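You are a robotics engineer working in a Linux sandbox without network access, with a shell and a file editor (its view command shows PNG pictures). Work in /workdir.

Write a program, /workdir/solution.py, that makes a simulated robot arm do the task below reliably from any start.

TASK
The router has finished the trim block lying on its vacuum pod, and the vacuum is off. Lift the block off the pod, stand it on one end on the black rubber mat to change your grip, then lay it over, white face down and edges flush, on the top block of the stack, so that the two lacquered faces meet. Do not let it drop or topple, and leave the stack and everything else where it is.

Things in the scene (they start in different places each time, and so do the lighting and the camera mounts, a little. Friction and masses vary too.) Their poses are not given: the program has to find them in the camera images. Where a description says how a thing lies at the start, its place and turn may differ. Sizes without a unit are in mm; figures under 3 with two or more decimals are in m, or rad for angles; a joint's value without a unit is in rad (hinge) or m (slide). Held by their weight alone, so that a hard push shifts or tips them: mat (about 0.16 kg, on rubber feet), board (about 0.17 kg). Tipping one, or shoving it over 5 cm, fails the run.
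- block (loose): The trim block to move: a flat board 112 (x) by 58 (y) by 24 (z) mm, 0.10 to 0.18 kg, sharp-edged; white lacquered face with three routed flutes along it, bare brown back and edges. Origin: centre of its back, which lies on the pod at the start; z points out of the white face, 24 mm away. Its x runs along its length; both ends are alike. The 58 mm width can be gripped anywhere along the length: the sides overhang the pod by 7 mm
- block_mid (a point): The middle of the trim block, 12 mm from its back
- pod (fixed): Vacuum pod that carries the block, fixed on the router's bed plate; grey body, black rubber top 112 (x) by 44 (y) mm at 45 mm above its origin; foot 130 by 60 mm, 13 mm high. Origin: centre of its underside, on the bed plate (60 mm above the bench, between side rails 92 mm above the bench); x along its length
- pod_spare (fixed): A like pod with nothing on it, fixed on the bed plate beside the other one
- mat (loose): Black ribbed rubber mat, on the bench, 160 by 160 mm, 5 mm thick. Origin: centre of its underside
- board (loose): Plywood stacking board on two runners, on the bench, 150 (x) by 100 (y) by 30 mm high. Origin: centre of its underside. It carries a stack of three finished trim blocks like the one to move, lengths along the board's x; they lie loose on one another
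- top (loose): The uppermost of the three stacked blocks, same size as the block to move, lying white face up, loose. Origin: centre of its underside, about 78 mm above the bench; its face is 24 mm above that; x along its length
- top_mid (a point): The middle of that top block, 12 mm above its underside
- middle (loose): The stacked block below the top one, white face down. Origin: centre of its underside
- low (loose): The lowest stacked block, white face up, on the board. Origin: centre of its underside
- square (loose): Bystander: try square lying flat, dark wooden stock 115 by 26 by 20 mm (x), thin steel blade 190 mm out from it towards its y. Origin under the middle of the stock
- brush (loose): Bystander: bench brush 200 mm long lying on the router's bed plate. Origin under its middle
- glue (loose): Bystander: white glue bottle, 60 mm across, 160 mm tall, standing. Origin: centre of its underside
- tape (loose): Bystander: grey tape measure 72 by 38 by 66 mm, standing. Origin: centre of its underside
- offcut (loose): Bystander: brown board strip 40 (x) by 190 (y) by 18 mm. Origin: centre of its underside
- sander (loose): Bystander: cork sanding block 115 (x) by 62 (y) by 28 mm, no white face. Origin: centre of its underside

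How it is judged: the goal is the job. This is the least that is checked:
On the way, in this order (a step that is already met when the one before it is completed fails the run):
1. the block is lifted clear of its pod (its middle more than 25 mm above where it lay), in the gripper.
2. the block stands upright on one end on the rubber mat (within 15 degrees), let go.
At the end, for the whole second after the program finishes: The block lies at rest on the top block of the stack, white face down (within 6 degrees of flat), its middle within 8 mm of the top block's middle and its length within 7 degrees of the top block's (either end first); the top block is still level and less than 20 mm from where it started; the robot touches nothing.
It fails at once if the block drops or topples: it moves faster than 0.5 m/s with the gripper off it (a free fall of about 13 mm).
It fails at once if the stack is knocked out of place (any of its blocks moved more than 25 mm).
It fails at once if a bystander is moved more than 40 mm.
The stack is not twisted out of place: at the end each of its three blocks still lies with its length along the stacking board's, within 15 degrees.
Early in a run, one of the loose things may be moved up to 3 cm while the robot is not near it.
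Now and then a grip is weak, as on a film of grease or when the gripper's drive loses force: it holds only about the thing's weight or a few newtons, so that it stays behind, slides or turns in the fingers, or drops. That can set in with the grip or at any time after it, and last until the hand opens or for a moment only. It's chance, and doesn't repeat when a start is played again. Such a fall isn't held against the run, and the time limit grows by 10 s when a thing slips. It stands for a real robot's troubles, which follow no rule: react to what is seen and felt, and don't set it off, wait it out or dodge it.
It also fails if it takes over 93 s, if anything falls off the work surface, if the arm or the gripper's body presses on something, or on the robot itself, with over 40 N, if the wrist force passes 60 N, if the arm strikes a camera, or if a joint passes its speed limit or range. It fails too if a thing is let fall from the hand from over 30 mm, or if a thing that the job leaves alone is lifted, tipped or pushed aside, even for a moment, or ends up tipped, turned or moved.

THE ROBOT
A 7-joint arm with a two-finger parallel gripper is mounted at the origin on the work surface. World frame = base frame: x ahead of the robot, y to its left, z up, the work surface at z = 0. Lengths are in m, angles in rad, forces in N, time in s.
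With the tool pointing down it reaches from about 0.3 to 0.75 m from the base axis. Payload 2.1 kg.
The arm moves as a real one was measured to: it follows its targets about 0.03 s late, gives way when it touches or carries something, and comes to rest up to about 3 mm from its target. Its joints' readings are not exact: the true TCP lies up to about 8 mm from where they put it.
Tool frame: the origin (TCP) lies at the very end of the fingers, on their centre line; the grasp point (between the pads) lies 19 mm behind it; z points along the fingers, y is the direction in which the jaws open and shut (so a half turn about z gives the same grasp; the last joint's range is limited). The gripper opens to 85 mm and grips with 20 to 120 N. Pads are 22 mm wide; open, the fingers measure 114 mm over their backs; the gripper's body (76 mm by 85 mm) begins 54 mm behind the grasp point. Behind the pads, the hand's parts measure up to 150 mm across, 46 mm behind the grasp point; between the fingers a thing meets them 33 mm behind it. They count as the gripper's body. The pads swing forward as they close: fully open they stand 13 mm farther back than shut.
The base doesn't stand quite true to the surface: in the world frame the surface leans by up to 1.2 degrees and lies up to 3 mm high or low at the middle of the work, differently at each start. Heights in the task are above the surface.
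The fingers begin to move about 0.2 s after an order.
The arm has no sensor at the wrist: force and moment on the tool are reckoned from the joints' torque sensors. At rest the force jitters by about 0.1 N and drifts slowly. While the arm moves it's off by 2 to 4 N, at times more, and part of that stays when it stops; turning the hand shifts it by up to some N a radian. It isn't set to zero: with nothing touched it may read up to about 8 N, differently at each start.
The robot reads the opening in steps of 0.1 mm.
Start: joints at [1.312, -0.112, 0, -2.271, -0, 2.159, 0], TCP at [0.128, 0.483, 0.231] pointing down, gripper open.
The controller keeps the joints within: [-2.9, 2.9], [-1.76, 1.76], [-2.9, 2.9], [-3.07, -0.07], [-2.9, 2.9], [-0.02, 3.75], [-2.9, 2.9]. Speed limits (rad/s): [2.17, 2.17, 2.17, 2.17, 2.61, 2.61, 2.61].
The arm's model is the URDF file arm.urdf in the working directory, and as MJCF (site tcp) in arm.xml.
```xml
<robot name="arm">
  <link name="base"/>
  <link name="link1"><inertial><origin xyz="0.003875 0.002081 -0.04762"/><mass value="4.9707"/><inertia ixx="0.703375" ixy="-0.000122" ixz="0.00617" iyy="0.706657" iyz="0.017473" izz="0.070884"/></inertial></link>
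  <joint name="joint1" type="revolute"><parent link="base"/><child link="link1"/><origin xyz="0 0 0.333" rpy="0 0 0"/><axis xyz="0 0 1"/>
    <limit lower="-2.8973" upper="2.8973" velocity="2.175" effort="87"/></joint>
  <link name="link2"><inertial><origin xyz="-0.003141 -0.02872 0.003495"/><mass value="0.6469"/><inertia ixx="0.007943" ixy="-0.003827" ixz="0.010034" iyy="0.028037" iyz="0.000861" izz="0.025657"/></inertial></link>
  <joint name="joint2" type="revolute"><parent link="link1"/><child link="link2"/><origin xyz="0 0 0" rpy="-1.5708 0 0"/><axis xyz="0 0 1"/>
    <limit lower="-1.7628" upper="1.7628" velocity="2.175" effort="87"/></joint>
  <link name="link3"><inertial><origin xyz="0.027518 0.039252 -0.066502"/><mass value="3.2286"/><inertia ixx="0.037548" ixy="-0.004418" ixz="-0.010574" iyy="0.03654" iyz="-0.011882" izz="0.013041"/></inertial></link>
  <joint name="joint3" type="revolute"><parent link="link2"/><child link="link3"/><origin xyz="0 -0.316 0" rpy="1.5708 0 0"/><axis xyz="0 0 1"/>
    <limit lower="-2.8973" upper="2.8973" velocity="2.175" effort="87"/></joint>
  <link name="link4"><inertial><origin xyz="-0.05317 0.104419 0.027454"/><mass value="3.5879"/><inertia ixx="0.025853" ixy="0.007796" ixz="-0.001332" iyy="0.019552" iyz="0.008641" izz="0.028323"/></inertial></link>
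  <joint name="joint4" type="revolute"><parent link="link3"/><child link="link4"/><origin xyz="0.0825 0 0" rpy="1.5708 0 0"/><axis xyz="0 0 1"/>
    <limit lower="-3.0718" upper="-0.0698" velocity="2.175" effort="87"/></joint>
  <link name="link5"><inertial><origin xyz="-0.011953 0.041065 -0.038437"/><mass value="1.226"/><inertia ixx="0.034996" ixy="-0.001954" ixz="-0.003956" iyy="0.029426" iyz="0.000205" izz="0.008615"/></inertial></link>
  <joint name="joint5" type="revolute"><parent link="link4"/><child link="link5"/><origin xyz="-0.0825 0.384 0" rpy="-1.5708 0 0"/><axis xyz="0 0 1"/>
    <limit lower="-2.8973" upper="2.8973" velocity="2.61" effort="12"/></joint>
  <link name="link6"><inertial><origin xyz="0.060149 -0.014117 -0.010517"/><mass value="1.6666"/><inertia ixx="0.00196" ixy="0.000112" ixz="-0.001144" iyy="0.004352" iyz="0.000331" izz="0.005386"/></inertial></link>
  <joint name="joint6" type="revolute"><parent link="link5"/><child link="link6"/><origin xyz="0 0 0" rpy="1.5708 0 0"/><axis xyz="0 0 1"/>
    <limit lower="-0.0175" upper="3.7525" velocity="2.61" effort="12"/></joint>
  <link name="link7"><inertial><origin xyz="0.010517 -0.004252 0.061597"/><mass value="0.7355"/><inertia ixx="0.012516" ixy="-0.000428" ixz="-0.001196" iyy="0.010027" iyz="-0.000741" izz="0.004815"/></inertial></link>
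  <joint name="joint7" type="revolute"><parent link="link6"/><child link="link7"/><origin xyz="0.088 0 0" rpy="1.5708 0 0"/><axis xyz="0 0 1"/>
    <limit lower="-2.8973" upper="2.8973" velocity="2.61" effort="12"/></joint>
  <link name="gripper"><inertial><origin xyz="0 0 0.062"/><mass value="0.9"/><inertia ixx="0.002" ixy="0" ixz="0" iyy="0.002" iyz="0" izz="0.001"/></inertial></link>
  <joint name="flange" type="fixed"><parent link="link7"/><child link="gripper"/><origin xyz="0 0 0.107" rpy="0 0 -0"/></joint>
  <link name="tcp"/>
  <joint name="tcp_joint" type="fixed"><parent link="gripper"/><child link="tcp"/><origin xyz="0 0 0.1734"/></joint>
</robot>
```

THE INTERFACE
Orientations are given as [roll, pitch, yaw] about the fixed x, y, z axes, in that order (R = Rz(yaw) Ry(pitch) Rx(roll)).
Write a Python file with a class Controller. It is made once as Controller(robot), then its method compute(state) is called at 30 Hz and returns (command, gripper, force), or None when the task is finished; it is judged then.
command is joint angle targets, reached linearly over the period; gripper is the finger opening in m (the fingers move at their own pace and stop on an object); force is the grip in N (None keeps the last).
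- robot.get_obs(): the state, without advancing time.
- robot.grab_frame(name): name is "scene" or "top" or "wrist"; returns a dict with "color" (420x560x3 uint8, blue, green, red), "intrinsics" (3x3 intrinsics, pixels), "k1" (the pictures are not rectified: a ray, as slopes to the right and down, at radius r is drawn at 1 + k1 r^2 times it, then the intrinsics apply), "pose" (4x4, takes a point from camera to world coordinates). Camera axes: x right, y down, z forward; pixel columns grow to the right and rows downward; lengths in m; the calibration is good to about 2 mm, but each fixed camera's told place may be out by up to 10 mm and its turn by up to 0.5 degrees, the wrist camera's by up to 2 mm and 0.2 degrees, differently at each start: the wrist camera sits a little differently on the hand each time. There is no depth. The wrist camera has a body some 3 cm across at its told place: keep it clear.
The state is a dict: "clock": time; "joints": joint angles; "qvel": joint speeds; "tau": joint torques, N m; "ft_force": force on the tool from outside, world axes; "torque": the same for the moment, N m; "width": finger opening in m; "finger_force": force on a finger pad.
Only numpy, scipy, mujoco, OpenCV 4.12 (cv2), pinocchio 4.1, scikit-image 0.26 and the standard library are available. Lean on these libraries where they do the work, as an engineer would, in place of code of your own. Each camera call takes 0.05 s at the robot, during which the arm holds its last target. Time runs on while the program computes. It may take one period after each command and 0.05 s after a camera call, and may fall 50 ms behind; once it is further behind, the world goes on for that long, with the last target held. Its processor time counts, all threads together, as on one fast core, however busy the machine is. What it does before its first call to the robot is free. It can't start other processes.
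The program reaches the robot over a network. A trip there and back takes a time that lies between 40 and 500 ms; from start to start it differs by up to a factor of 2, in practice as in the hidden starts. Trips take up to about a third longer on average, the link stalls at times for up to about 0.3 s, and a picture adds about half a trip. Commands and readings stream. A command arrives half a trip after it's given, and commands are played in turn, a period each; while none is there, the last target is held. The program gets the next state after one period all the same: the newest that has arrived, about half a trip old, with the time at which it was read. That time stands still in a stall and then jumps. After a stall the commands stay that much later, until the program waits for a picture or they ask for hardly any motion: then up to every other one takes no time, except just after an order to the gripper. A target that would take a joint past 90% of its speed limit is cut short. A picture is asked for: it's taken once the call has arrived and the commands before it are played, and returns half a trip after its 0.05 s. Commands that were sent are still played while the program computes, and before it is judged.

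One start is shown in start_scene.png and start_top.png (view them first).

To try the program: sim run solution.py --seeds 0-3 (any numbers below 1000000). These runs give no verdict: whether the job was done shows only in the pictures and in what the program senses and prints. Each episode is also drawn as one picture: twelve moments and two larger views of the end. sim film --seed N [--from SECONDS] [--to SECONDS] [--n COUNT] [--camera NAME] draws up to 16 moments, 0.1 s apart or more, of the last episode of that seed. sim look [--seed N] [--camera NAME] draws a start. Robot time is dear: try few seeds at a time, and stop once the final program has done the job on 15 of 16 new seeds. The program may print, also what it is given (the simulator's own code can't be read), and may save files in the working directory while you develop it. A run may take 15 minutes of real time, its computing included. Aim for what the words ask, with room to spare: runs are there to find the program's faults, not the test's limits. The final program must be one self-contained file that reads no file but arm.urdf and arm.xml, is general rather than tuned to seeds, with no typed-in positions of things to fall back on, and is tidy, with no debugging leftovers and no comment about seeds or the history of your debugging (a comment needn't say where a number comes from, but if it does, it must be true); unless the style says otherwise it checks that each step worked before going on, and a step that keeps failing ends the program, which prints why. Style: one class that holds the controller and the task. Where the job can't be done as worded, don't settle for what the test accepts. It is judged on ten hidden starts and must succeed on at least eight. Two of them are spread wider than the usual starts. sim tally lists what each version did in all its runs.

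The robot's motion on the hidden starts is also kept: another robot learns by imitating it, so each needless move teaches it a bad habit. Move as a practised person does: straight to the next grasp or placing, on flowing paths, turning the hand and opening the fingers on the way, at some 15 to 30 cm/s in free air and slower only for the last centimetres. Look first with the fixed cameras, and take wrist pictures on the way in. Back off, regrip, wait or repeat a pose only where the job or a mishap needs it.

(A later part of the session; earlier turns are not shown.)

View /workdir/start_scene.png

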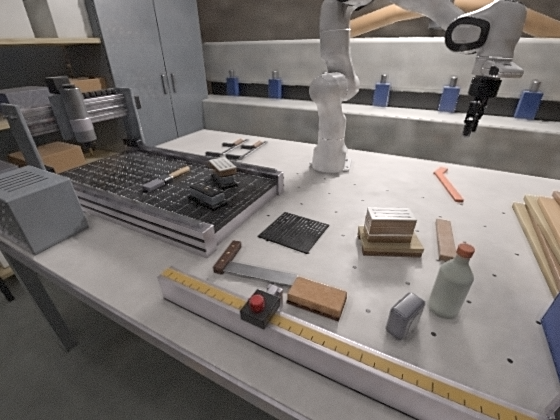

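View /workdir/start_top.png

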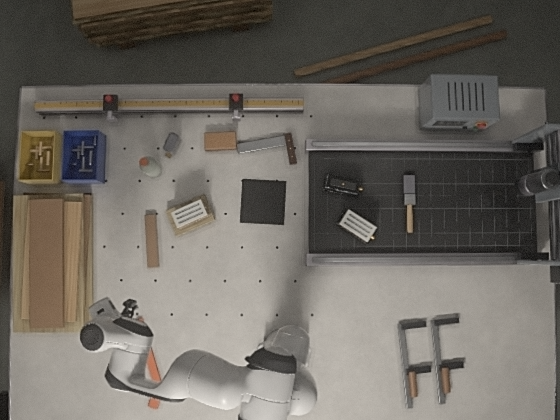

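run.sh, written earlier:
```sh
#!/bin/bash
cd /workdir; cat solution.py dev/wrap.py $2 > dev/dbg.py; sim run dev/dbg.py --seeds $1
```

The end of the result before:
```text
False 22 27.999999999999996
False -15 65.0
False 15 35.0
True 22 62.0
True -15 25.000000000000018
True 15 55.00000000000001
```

```bash
cd /workdir; sed -i 's/2: -15/2: 14/' dev/i2.py; dev/run.sh 13 dev/i2.py | cut -c1-150; dev/run.sh 14-16 | grep -v "fit\|slow"
```

```text
seed 13: ran (26.61 s, 0.52 s of it while the program computed)
  peaks (forces smoothed over 0.04 s; joint_speed as a share of its limit): {'wrist_N': 13.02, 'joint_speed': 0.61}
  printed:
    log b7d083
    0.00 approach
       slow 0.29 in approach
       fit block q=0.98 d=[-16.9 -21.    0.3] r=[-0.4  0.5  0.5] at [ 619.1 -152.   117.3] 78ms
    5.27 grip
       resurvey [ -6. -27.] [0. 0.] [0. 0.] bias [-16.9 -21.    0. ]
       true lean 27.999999999999996 believed 50.0
    7.08 carry
       fit block q=0.48 d=[-0.8  1.8 -2. ] r=[ 5.   1.1 -0.1] at [535.7  66.3 117.4] 40ms
       fit block q=0.92 d=[-2.6  8.7 -3. ] r=[22.   6.  -0.1] at [533.9  73.2 116.4] 44ms
       fit mat q=1.00 d=[ 2.  11.4 -0.7] r=[ 1.  -0.1 -0.1] at [537.   51.4   1.8] 44ms
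       fit block q=0.89 d=[ 0.  -0.1 -0. ] r=[ 0.1  0.1 -0. ] at [536.3  65.6 117.2] 56ms
       fit mat q=0.92 d=[-1.7  0.1 -0.9] r=[-0.   0.5 -0. ] at [535.3  51.5   0.9] 56ms
    10.88 put_down
    10.88 descend
       fit block q=0.90 d=[-0.   0.1 -0. ] r=[-0.   0.1 -0. ] at [537.2  65.   61.6] 64ms
    12.91 release q=[0.59, 0.58, -0.07, -2.03, -1.08, 1.88, 2.59] gap=36
    13.47 approach
       fit block q=0.93 d=[ 4.4 -8.4  0.6] r=[ 0.2 -0.4 -0.5] at [541.6  56.6  62.2] 32ms
    16.22 grip
       true lean 54.0 believed 40.00000000000001
    17.48 carry
       fit block q=0.75 d=[-2.4  2.1  1.7] r=[ 8.4  7.4 -0. ] at [524.  347.9 173.5] 32ms
       fit block q=0.84 d=[-2.9  2.5 -1. ] r=[10.5  9.5 -0.2] at [523.5 348.2 170.7] 28ms
       fit block q=0.88 d=[ 3.1 10.3  4. ] r=[0.5 0.3 1.1] at [529.2 356.2  94. ] 52ms
       fit block q=0.77 d=[-0.8  0.4 -1.5] r=[ 1.4  1.1 -0. ] at [527.  357.1 173.5] 48ms
       fit block q=0.76 d=[-0.8  0.4 -1.5] r=[ 1.4  1.2 -0. ] at [527.  357.  173.4] 76ms
       fit block q=0.83 d=[-1.  -0.1 -0.8] r=[0.1 0.3 0.1] at [528.2 356.1  93.2] 84ms
    21.27 put_down
    21.27 descend
       slow 0.23 in descend
       fit block q=0.75 d=[-0.1  0.1  0.1] r=[ 0.1  0.1 -0. ] at [527.9 355.7 118.1] 44ms
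       fit block q=0.75 d=[-0.2  0.   0.1] r=[ 0.1  0.1 -0.2] at [527.8 355.7 118.1] 56ms
    23.39 release q=[1.01, 0.61, -0.13, -1.77, -0.97, 1.95, 2.31] gap=15
       fit block q=0.79 d=[ 0.5  1.1 -0.9] r=[0.3 0.1 0.6] at [528.3 356.9 117.2] 32ms
    The block lies face down on the stack.
seed 13 drawn, picture: /workdir/pics/film_17_13.png
1 run
seed 14: ran (24.17 s, 0.74 s of it while the program computed)
  peaks (forces smoothed over 0.04 s; joint_speed as a share of its limit): {'wrist_N': 7.64, 'joint_speed': 0.54}
  printed:
    log fb63bb
    0.00 approach
    5.05 grip
       resurvey [24. -3.] [0. 0.] [0. 0.] bias [ 4.9 -7.4  0. ]
    6.58 carry
    10.13 put_down
    10.13 descend
    12.01 release q=[0.08, 0.87, 0.24, -1.37, 0.54, 1.95, -2.12] gap=70
    12.57 approach
    14.78 grip
    15.98 carry
    18.90 put_down
    18.90 descend
    21.12 release q=[-0.34, 0.48, 0.1, -1.85, 0.51, 1.82, -2.49] gap=17
    The block lies face down on the stack.
seed 15: ran (24.29 s, 0.32 s of it while the program computed)
  peaks (forces smoothed over 0.04 s; joint_speed as a share of its limit): {'wrist_N': 9.31, 'joint_speed': 0.61}
  printed:
    log 1365b9
    0.00 approach
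    5.35 grip
       resurvey [18. 15.] [0. 0.] [0. 3.] bias [ 9.  -8.9 -0. ]
    6.97 carry
    10.00 put_down
    10.00 descend
    12.00 release q=[-0.19, 0.32, 0.05, -2.28, 0.92, 2.23, -2.44] gap=41
    12.63 approach
    15.11 grip
    16.37 carry
    19.05 put_down
    19.05 descend
    21.03 release q=[0.16, 0.69, 0.22, -1.54, 0.59, 2.0, -2.08] gap=21
    The block lies face down on the stack.
seed 16: ran (23.62 s, 0.53 s of it while the program computed)
  peaks (forces smoothed over 0.04 s; joint_speed as a share of its limit): {'wrist_N': 8.1, 'joint_speed': 0.61}
  printed:
    log 86c683
    0.00 approach
    5.13 grip
       resurvey [0. 0.] [0. 0.] [0. 0.] bias [12.6 11.9  0. ]
    6.65 carry
    9.52 put_down
    9.52 descend
    11.53 release q=[-0.18, 0.59, 0.17, -1.83, 0.67, 2.07, -2.3] gap=64
    12.13 approach
    14.46 grip
    15.76 carry
    18.42 put_down
    18.42 descend
    20.36 release q=[0.32, 0.08, -0.03, -2.46, 0.91, 2.2, -2.38] gap=19
    The block lies face down on the stack.
seed 14 drawn, picture: /workdir/pics/film_20_14.png
seed 15 drawn, picture: /workdir/pics/film_20_15.png
seed 16 drawn, picture: /workdir/pics/film_20_16.png
3 run
```

```bash
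cd /workdir; PYTHONPATH=dev python - <<'E'
from ed import *
rep('''        in_range = np.abs(seen - guess)[:3, 3].max() < ranges[:3].max()
''','''        in_range = (np.abs(seen - guess)[:3, 3].max() < ranges[:3].max()
                    and np.linalg.norm(rotation_between(guess, seen)) < ranges[3:].max())
''')
rep('''                print("The block lies face down on the stack.")
''','''                offset = 1000 * np.linalg.norm(apply(np.linalg.inv(self.top), block[:3, 3])[:2])
                print(f"The block lies face down on the stack, {offset:.1f} mm from its middle.")
''')
rep('''    The second search is skipped only after a sure fit, and later ones after a good fit.
''','''    A sure fit ends the searching at once; from the second search on, a good fit does.
''')
save()
E
python dev/plot.py fb63bb 1365b9; sim run solution.py --seeds 200-203
```

View /workdir/m1.png

```text
seed 200: ran (25.54 s, 0.51 s of it while the program computed)
  peaks (forces smoothed over 0.04 s; joint_speed as a share of its limit): {'wrist_N': 12.68, 'joint_speed': 0.68}
  printed:
    The block lies face down on the stack, 1.2 mm from its middle.
seed 201: ran (25.51 s, 0.42 s of it while the program computed)
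  peaks (forces smoothed over 0.04 s; joint_speed as a share of its limit): {'wrist_N': 9.85, 'joint_speed': 0.6}
  printed:
    The block lies face down on the stack, 2.0 mm from its middle.
seed 202: ran (23.03 s, 0.43 s of it while the program computed)
  peaks (forces smoothed over 0.04 s; joint_speed as a share of its limit): {'wrist_N': 10.46, 'joint_speed': 0.6}
  printed:
    The block lies face down on the stack, 1.5 mm from its middle.
seed 203: ran (24.07 s, 0.37 s of it while the program computed)
  peaks (forces smoothed over 0.04 s; joint_speed as a share of its limit): {'wrist_N': 8.2, 'joint_speed': 0.6}
  printed:
    The block lies face down on the stack, 1.6 mm from its middle.
seed 200 drawn, picture: /workdir/pics/film_24_200.png
seed 201 drawn, picture: /workdir/pics/film_24_201.png
seed 202 drawn, picture: /workdir/pics/film_24_202.png
seed 203 drawn, picture: /workdir/pics/film_24_203.png
4 run
```

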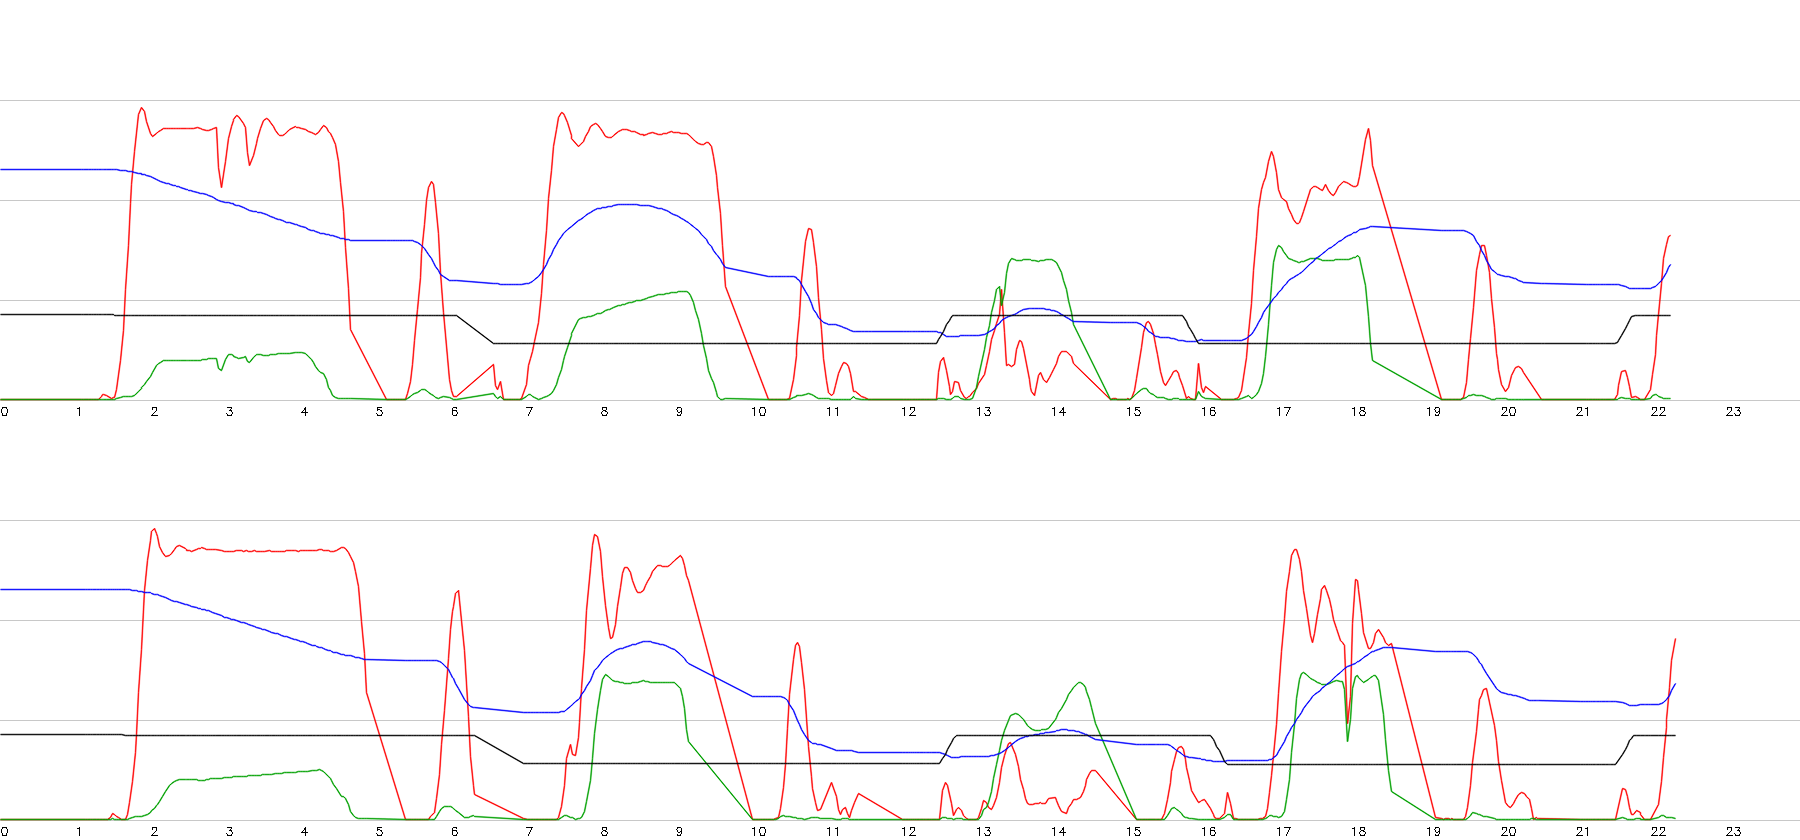

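```bash
cd /workdir; sim run solution.py --seeds 204-207 | grep -v drawn; cat > dev/ends.py <<'E'
import sys,glob,cv2,numpy as np
rows=[]
for s in sys.argv[1:]:
    im=cv2.imread(sorted(glob.glob(f'pics/film_*_{s}.png'))[-1])
    a=np.hstack([im[675:,150:450],cv2.resize(im[775:1010,700:1050],(670,450))]); cv2.putText(a,s,(5,25),0,.8,(0,255,255),2); rows.append(a)
cv2.imwrite('m1.png',np.vstack([np.hstack(rows[i:i+2]) for i in range(0,len(rows),2)]))
E
python dev/ends.py 200 201 202 203 204 205 206 207
```

View /workdir/m1.png

View /workdir/pics/film_24_201.png

```text
seed 204: ran (24.95 s, 0.42 s of it while the program computed)
  peaks (forces smoothed over 0.04 s; joint_speed as a share of its limit): {'wrist_N': 11.28, 'joint_speed': 0.66}
  printed:
    The block lies face down on the stack, 0.6 mm from its middle.
seed 205: ran (25.93 s, 0.33 s of it while the program computed)
  peaks (forces smoothed over 0.04 s; joint_speed as a share of its limit): {'wrist_N': 9.71, 'joint_speed': 0.61}
  printed:
    The block lies face down on the stack, 0.7 mm from its middle.
seed 206: ran (25.09 s, 0.29 s of it while the program computed)
  peaks (forces smoothed over 0.04 s; joint_speed as a share of its limit): {'wrist_N': 9.84, 'joint_speed': 0.6}
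  printed:
    The block lies face down on the stack, 1.7 mm from its middle.
seed 207: ran (24.2 s, 0.35 s of it while the program computed)
  peaks (forces smoothed over 0.04 s; joint_speed as a share of its limit): {'wrist_N': 9.67, 'joint_speed': 0.61}
  printed:
    The block lies face down on the stack, 1.0 mm from its middle.
4 run
```

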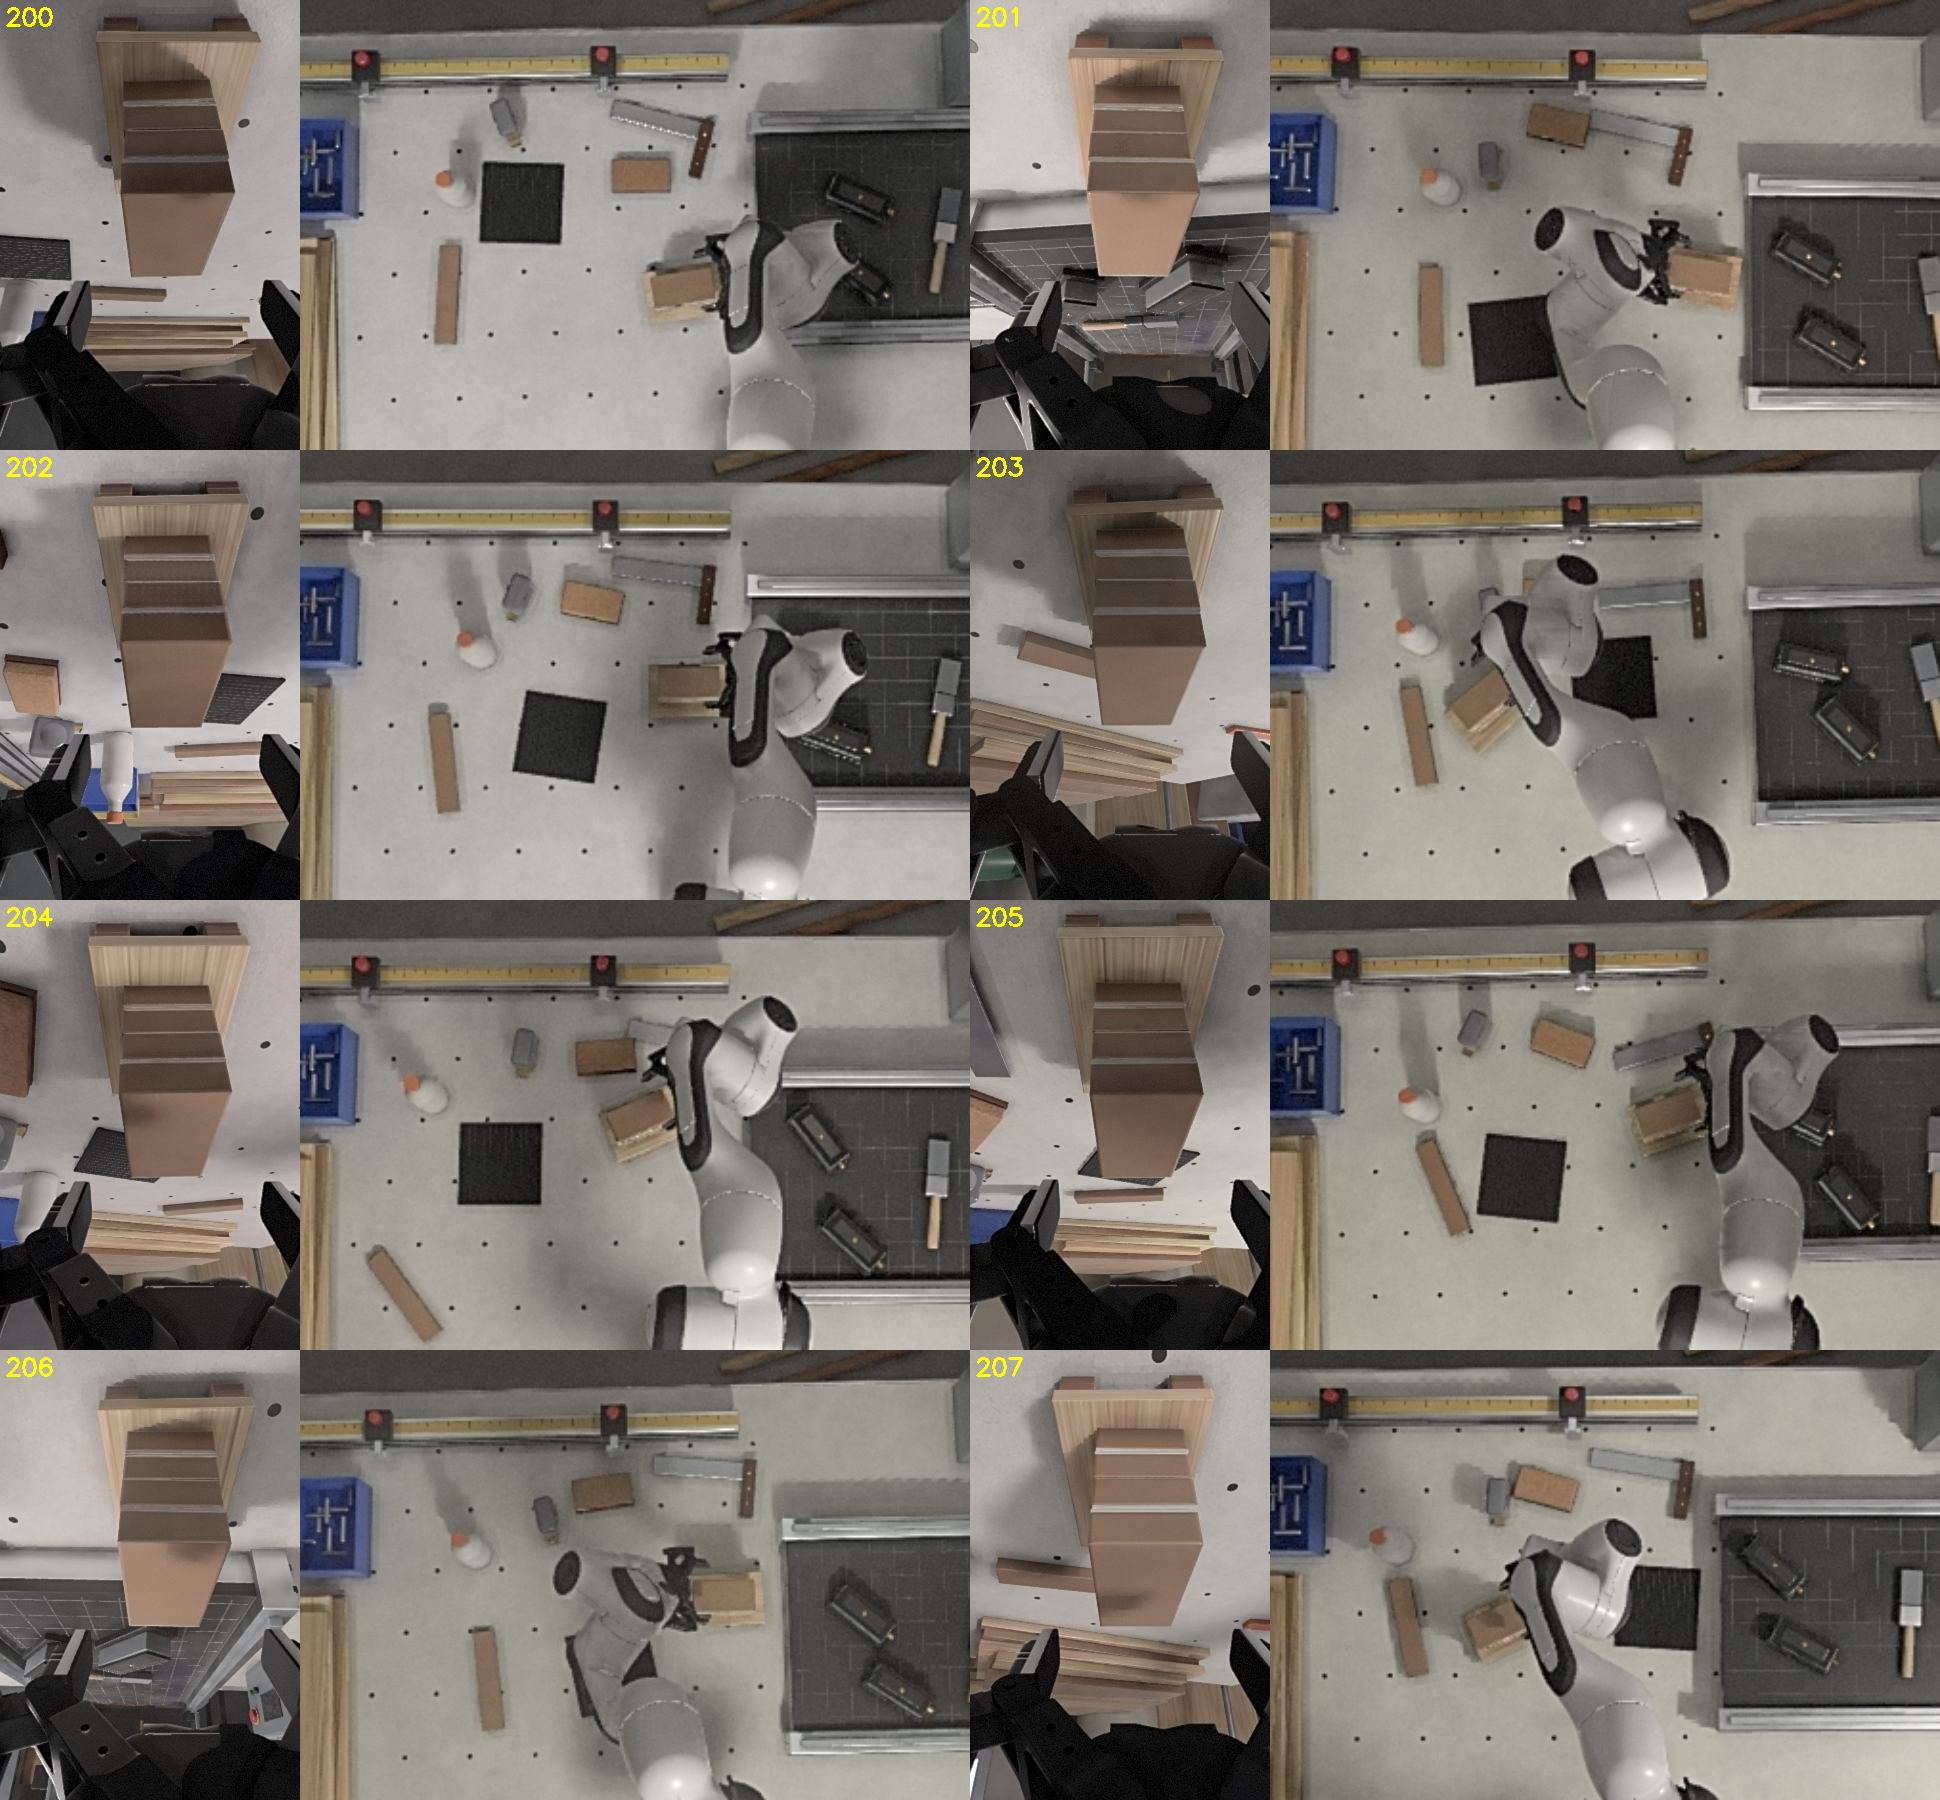

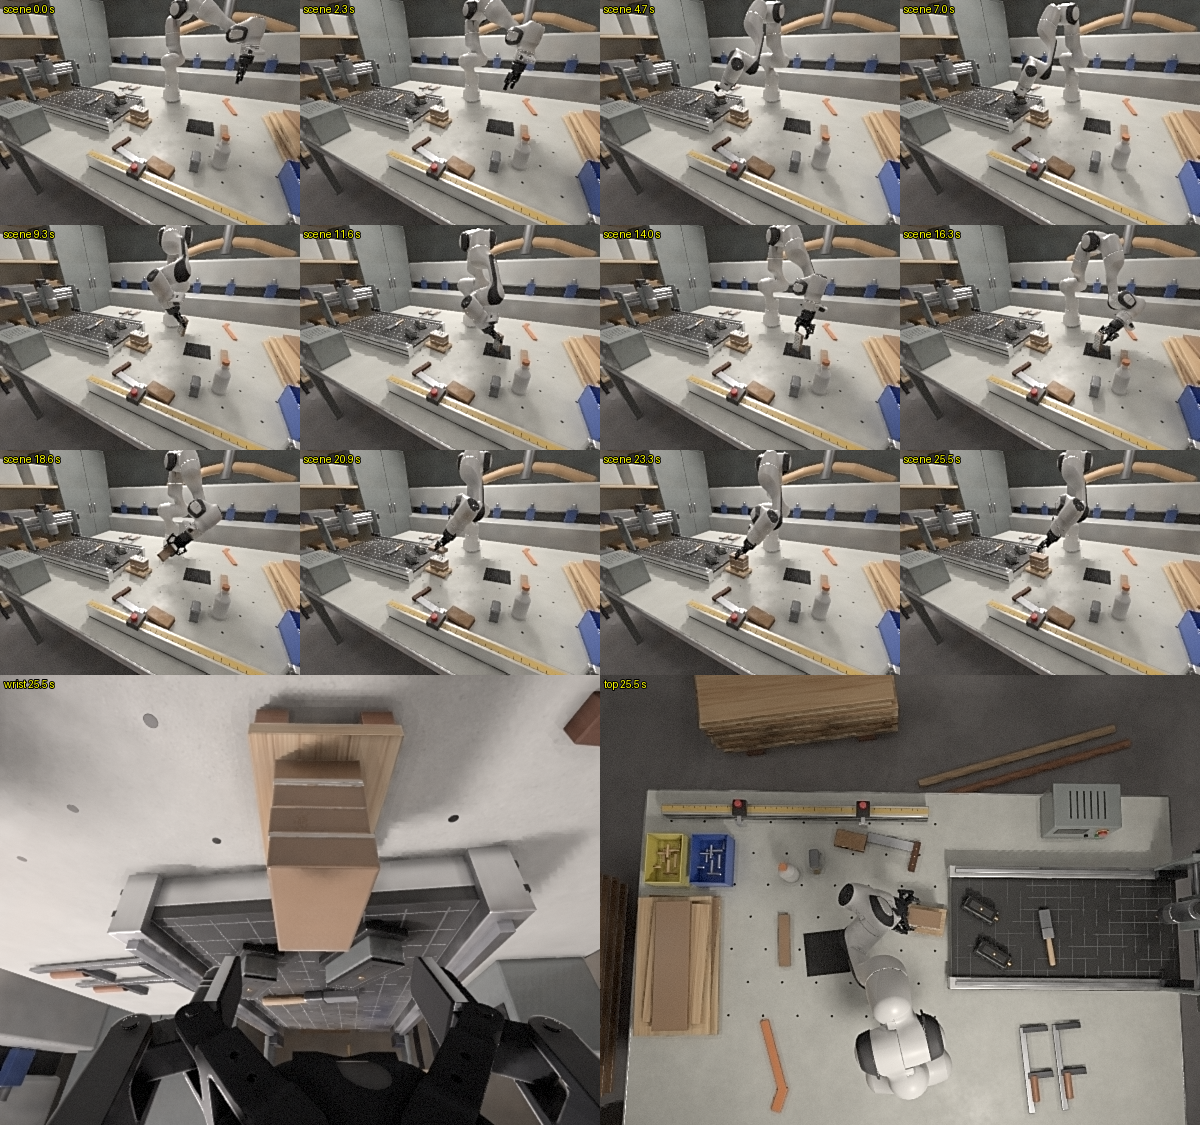

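```bash
cd /workdir && md5sum solution.py && sim run solution.py --seeds 208-211 2>&1 | tail -40
```

```text
8153a1960742a88c7577bf1562aa200a  solution.py
seed 208: ran (23.24 s, 0.39 s of it while the program computed)
  peaks (forces smoothed over 0.04 s; joint_speed as a share of its limit): {'wrist_N': 7.63, 'joint_speed': 0.61}
  printed:
    The block lies face down on the stack, 0.9 mm from its middle.
seed 209: ran (23.42 s, 0.35 s of it while the program computed)
  peaks (forces smoothed over 0.04 s; joint_speed as a share of its limit): {'wrist_N': 7.81, 'joint_speed': 0.61}
  printed:
    The block lies face down on the stack, 0.9 mm from its middle.
seed 210: ran (23.56 s, 0.36 s of it while the program computed)
  peaks (forces smoothed over 0.04 s; joint_speed as a share of its limit): {'wrist_N': 11.43, 'joint_speed': 0.6}
  printed:
    The block lies face down on the stack, 2.7 mm from its middle.
seed 211: ran (23.3 s, 0.38 s of it while the program computed)
  peaks (forces smoothed over 0.04 s; joint_speed as a share of its limit): {'wrist_N': 8.34, 'joint_speed': 0.65}
  printed:
    The block lies face down on the stack, 0.2 mm from its middle.
seed 208 drawn, picture: /workdir/pics/film_32_208.png
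seed 209 drawn, picture: /workdir/pics/film_32_209.png
seed 210 drawn, picture: /workdir/pics/film_32_210.png
seed 211 drawn, picture: /workdir/pics/film_32_211.png
4 run
```

```bash
cd /workdir && sim run solution.py --seeds 212-215 2>&1 | tail -40; python dev/ends.py 208 209 210 211 212 213 214 215
```

View /workdir/m1.png

```text
seed 212: ran (23.87 s, 0.42 s of it while the program computed)
  peaks (forces smoothed over 0.04 s; joint_speed as a share of its limit): {'wrist_N': 9.79, 'joint_speed': 0.59}
  printed:
    The block lies face down on the stack, 0.9 mm from its middle.
seed 213: ran (24.22 s, 0.48 s of it while the program computed)
  peaks (forces smoothed over 0.04 s; joint_speed as a share of its limit): {'wrist_N': 9.33, 'joint_speed': 0.6}
  printed:
    The block lies face down on the stack, 0.7 mm from its middle.
seed 214: ran (23.38 s, 0.3 s of it while the program computed)
  peaks (forces smoothed over 0.04 s; joint_speed as a share of its limit): {'wrist_N': 10.02, 'joint_speed': 0.64}
  printed:
    The block lies face down on the stack, 0.6 mm from its middle.
seed 215: ran (23.71 s, 0.36 s of it while the program computed)
  peaks (forces smoothed over 0.04 s; joint_speed as a share of its limit): {'wrist_N': 7.7, 'joint_speed': 0.61}
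  printed:
    The block lies face down on the stack, 1.3 mm from its middle.
seed 212 drawn, picture: /workdir/pics/film_36_212.png
seed 213 drawn, picture: /workdir/pics/film_36_213.png
seed 214 drawn, picture: /workdir/pics/film_36_214.png
seed 215 drawn, picture: /workdir/pics/film_36_215.png
4 run
```

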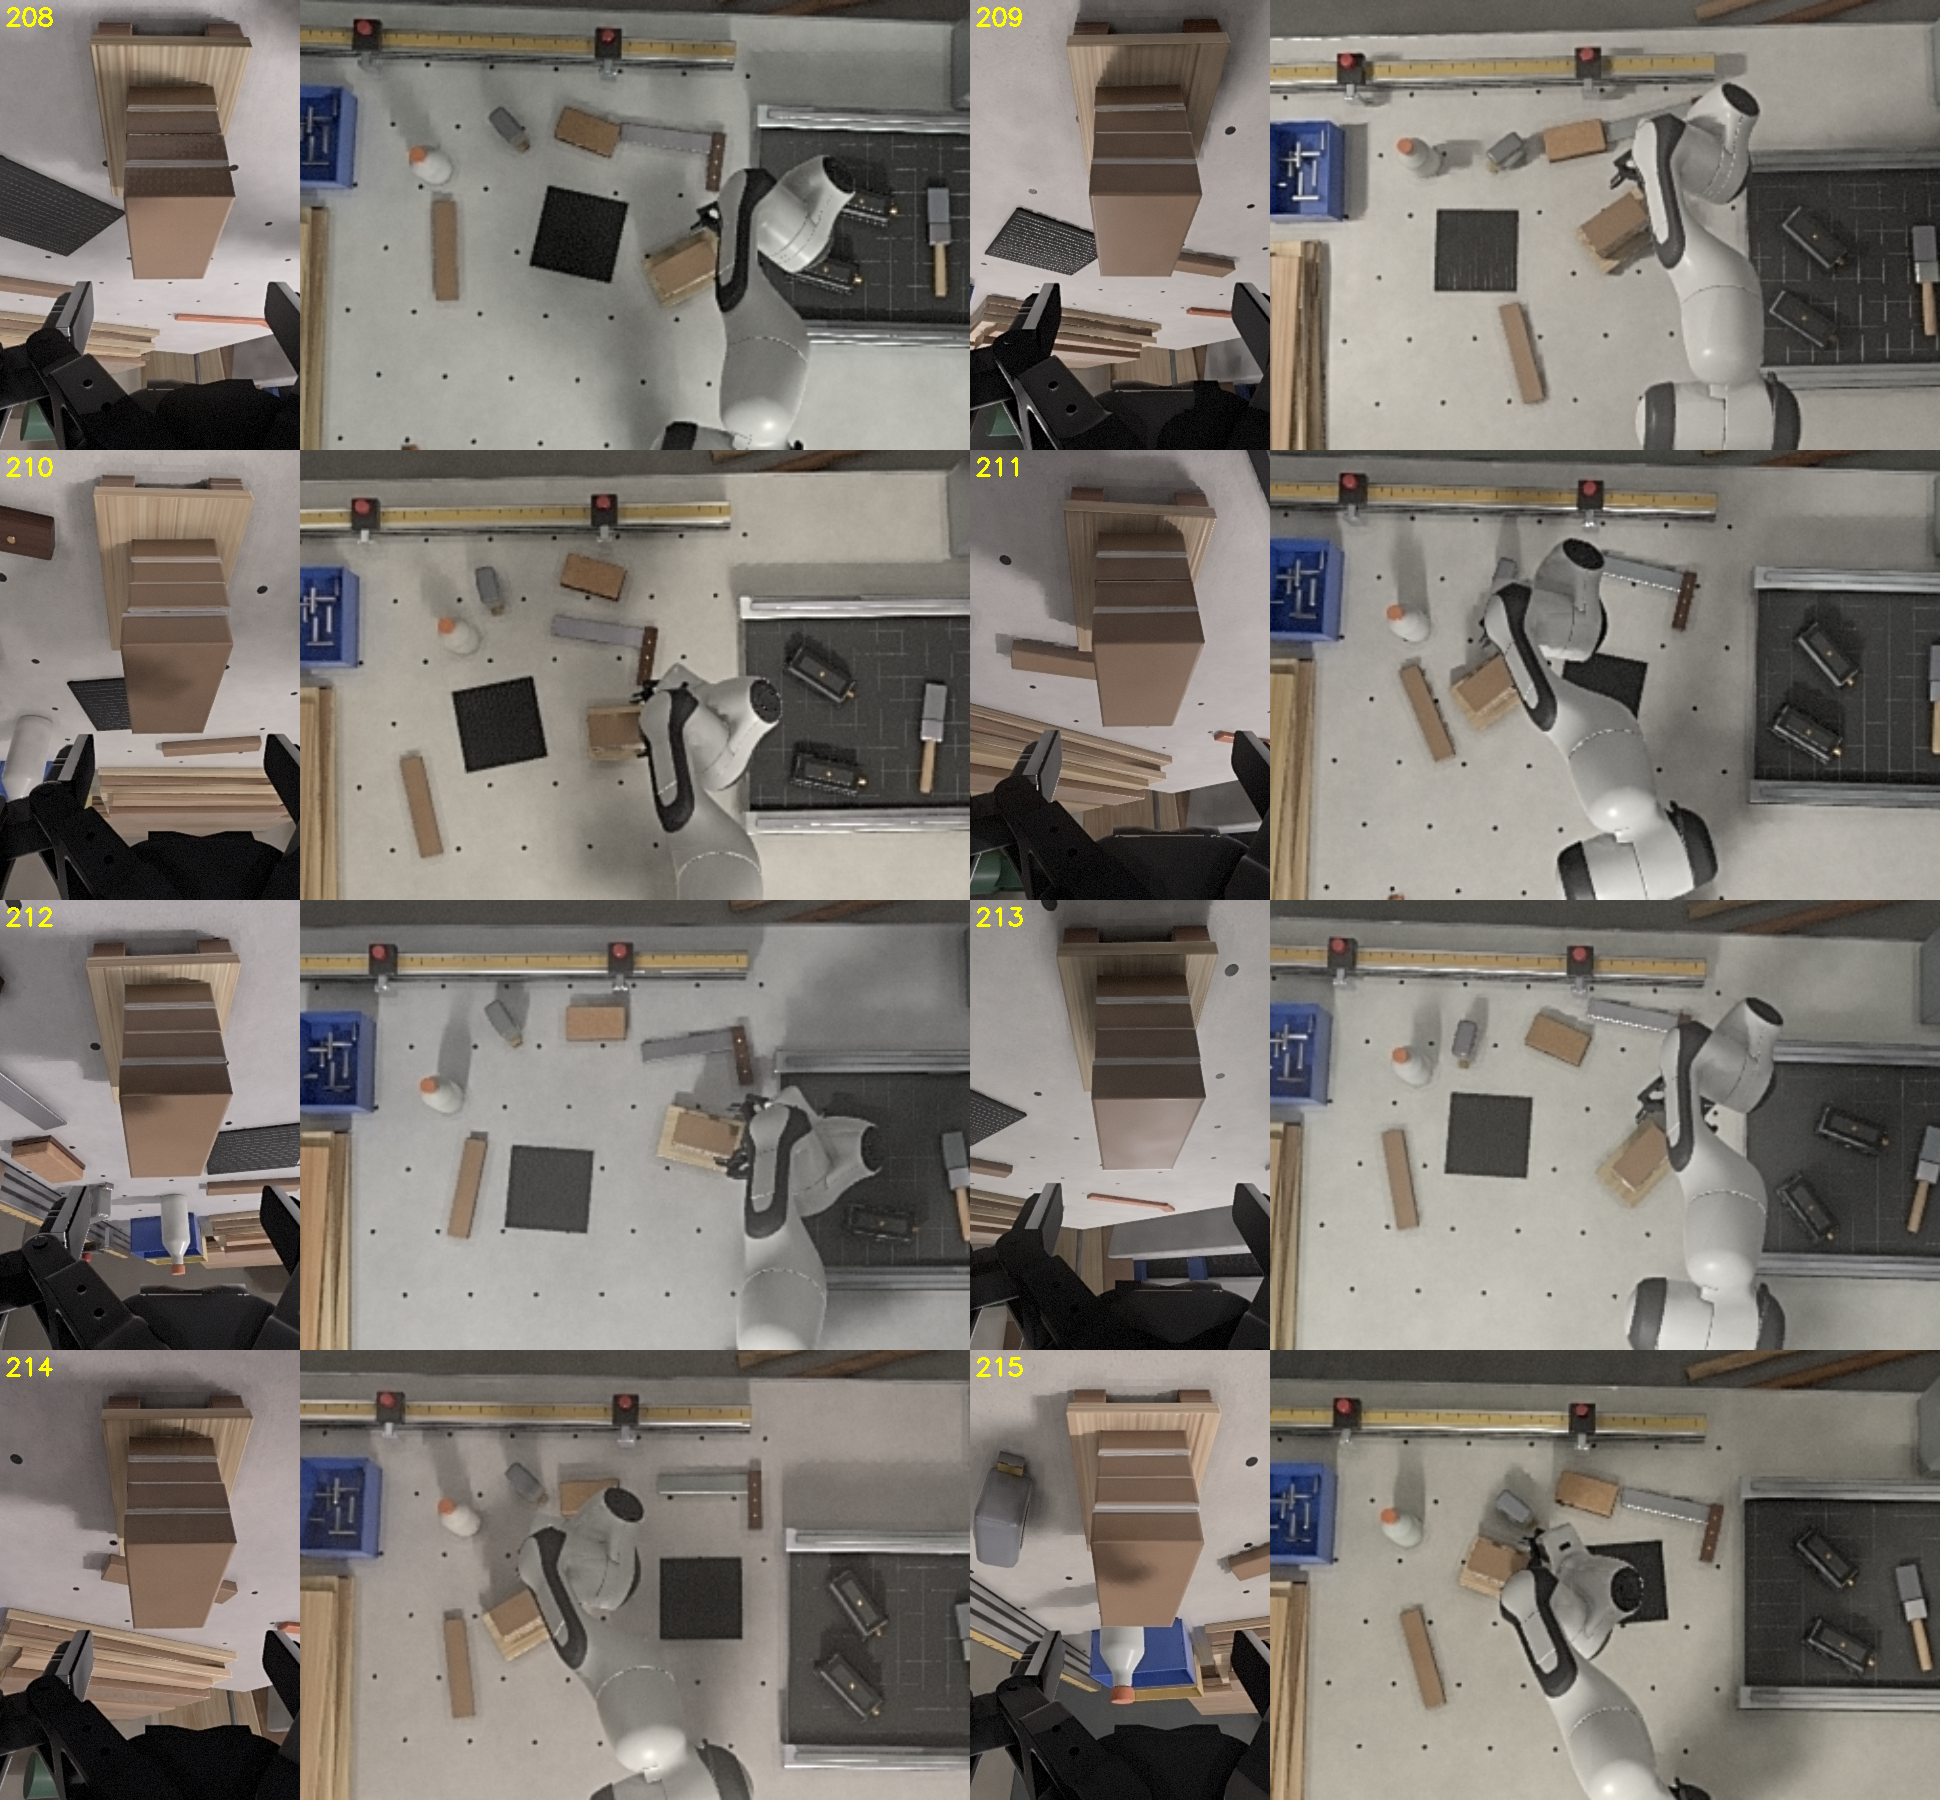

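```bash
cd /workdir && sim tally 2>&1 | tail -70; md5sum solution.py; wc -l solution.py; grep -nE "^(import|from|class) |open\(|imwrite|pickle|seed|debug|TODO|print\(|arm\.(xml|urdf)" solution.py
```

```text
versions 1-1: 1 runs
version 2, dev/probe2.py: 1 runs, on seeds 0; peak wrist force 4 N, highest fall 0 mm, largest shift of a thing to be left alone 0 mm
version 3, dev/dbg.py: 1 runs, on seeds 0; peak wrist force 11 N, highest fall 0 mm, largest shift of a thing to be left alone 0 mm
version 4, dev/dbg.py: 3 runs, on seeds 0-2; peak wrist force 6 N, highest fall 0 mm, largest shift of a thing to be left alone 0 mm
version 5, dev/dbg.py: 1 runs, on seeds 3; peak wrist force 49 N, highest fall 53 mm, largest shift of a thing to be left alone 0 mm
version 6, dev/dbg.py: 4 runs, on seeds 4-7; peak wrist force 10 N, highest fall 0 mm, largest shift of a thing to be left alone 0 mm
version 7, dev/dbg.py: 1 runs, on seeds 8; peak wrist force 30 N, highest fall 19 mm, largest shift of a thing to be left alone 0 mm
version 8, dev/dbg.py: 2 runs, on seeds 9-10; peak wrist force 9 N, highest fall 76 mm, largest shift of a thing to be left alone 6 mm
version 9, dev/dbg.py: 1 runs, on seeds 11; peak wrist force 9 N, highest fall 14 mm, largest shift of a thing to be left alone 0 mm
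version 10, dev/dbg.py: 1 runs, on seeds 12; peak wrist force 9 N, highest fall 0 mm, largest shift of a thing to be left alone 0 mm
version 11, dev/dbg.py: 1 runs, on seeds 13; peak wrist force 13 N, highest fall 0 mm, largest shift of a thing to be left alone 0 mm
version 12, dev/dbg.py: 3 runs, on seeds 14-16; peak wrist force 9 N, highest fall 0 mm, largest shift of a thing to be left alone 0 mm
version 13, solution.py as it stands: 16 runs, on seeds 200-215; peak wrist force 13 N, highest fall 0 mm, largest shift of a thing to be left alone 0 mm
8153a1960742a88c7577bf1562aa200a  solution.py
1130 solution.py
10:import itertools
11:from types import SimpleNamespace
13:import cv2
14:import mujoco
15:import numpy as np
16:from scipy.interpolate import CubicSpline
17:from scipy.ndimage import gaussian_filter1d
18:from scipy.spatial.transform import Rotation
19:from scipy.stats import qmc
149:def footprint(place, half):
334:    steps = (qmc.Sobol(6, seed=0).random_base2(round(np.log2(count))) * 2 - 1) * ranges
389:class Controller:
394:        self.model = mujoco.MjModel.from_xml_path("arm.xml")
422:            print(f"Giving up: {reason}")
437:                print("The block is not where it was expected.")
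442:                print("The block lies otherwise than expected and needs another grasp.")
446:                print("The grip did not take.")
451:                print(f"The block lies face down on the stack, {offset:.1f} mm from its middle.")
530:                print("The block has turned in the hand; it goes back to the mat for a new grip.")
627:        print("The block has slipped out of the hand.")
691:        around = [footprint(moved(thing, -self.bias), np.full(2, 0.04))
722:        return best_match(grey, template, footprint(place, np.full(2, 0.009)), yaws, height)
726:        dark = dark_areas(grey_of(plan_view(frame, BED_TOP))) & ~footprint(self.mat, MAT + 0.01)
734:        rails = footprint(place, half + 0.01 + RAIL_WIDTH * across)
735:        return footprint(place, half + 0.005), rails & ~footprint(place, half + 0.02 * (1 - across))
746:        loose &= ~footprint(self.mat, MAT + 0.015) & ~footprint(self.top, BOARD + 0.02)
873:        layers = [*self.fixtures, (BOARD_TOP, footprint(top, BOARD)),
874:                  (STACK_TOP, footprint(top, BLOCK + 0.003))]
```

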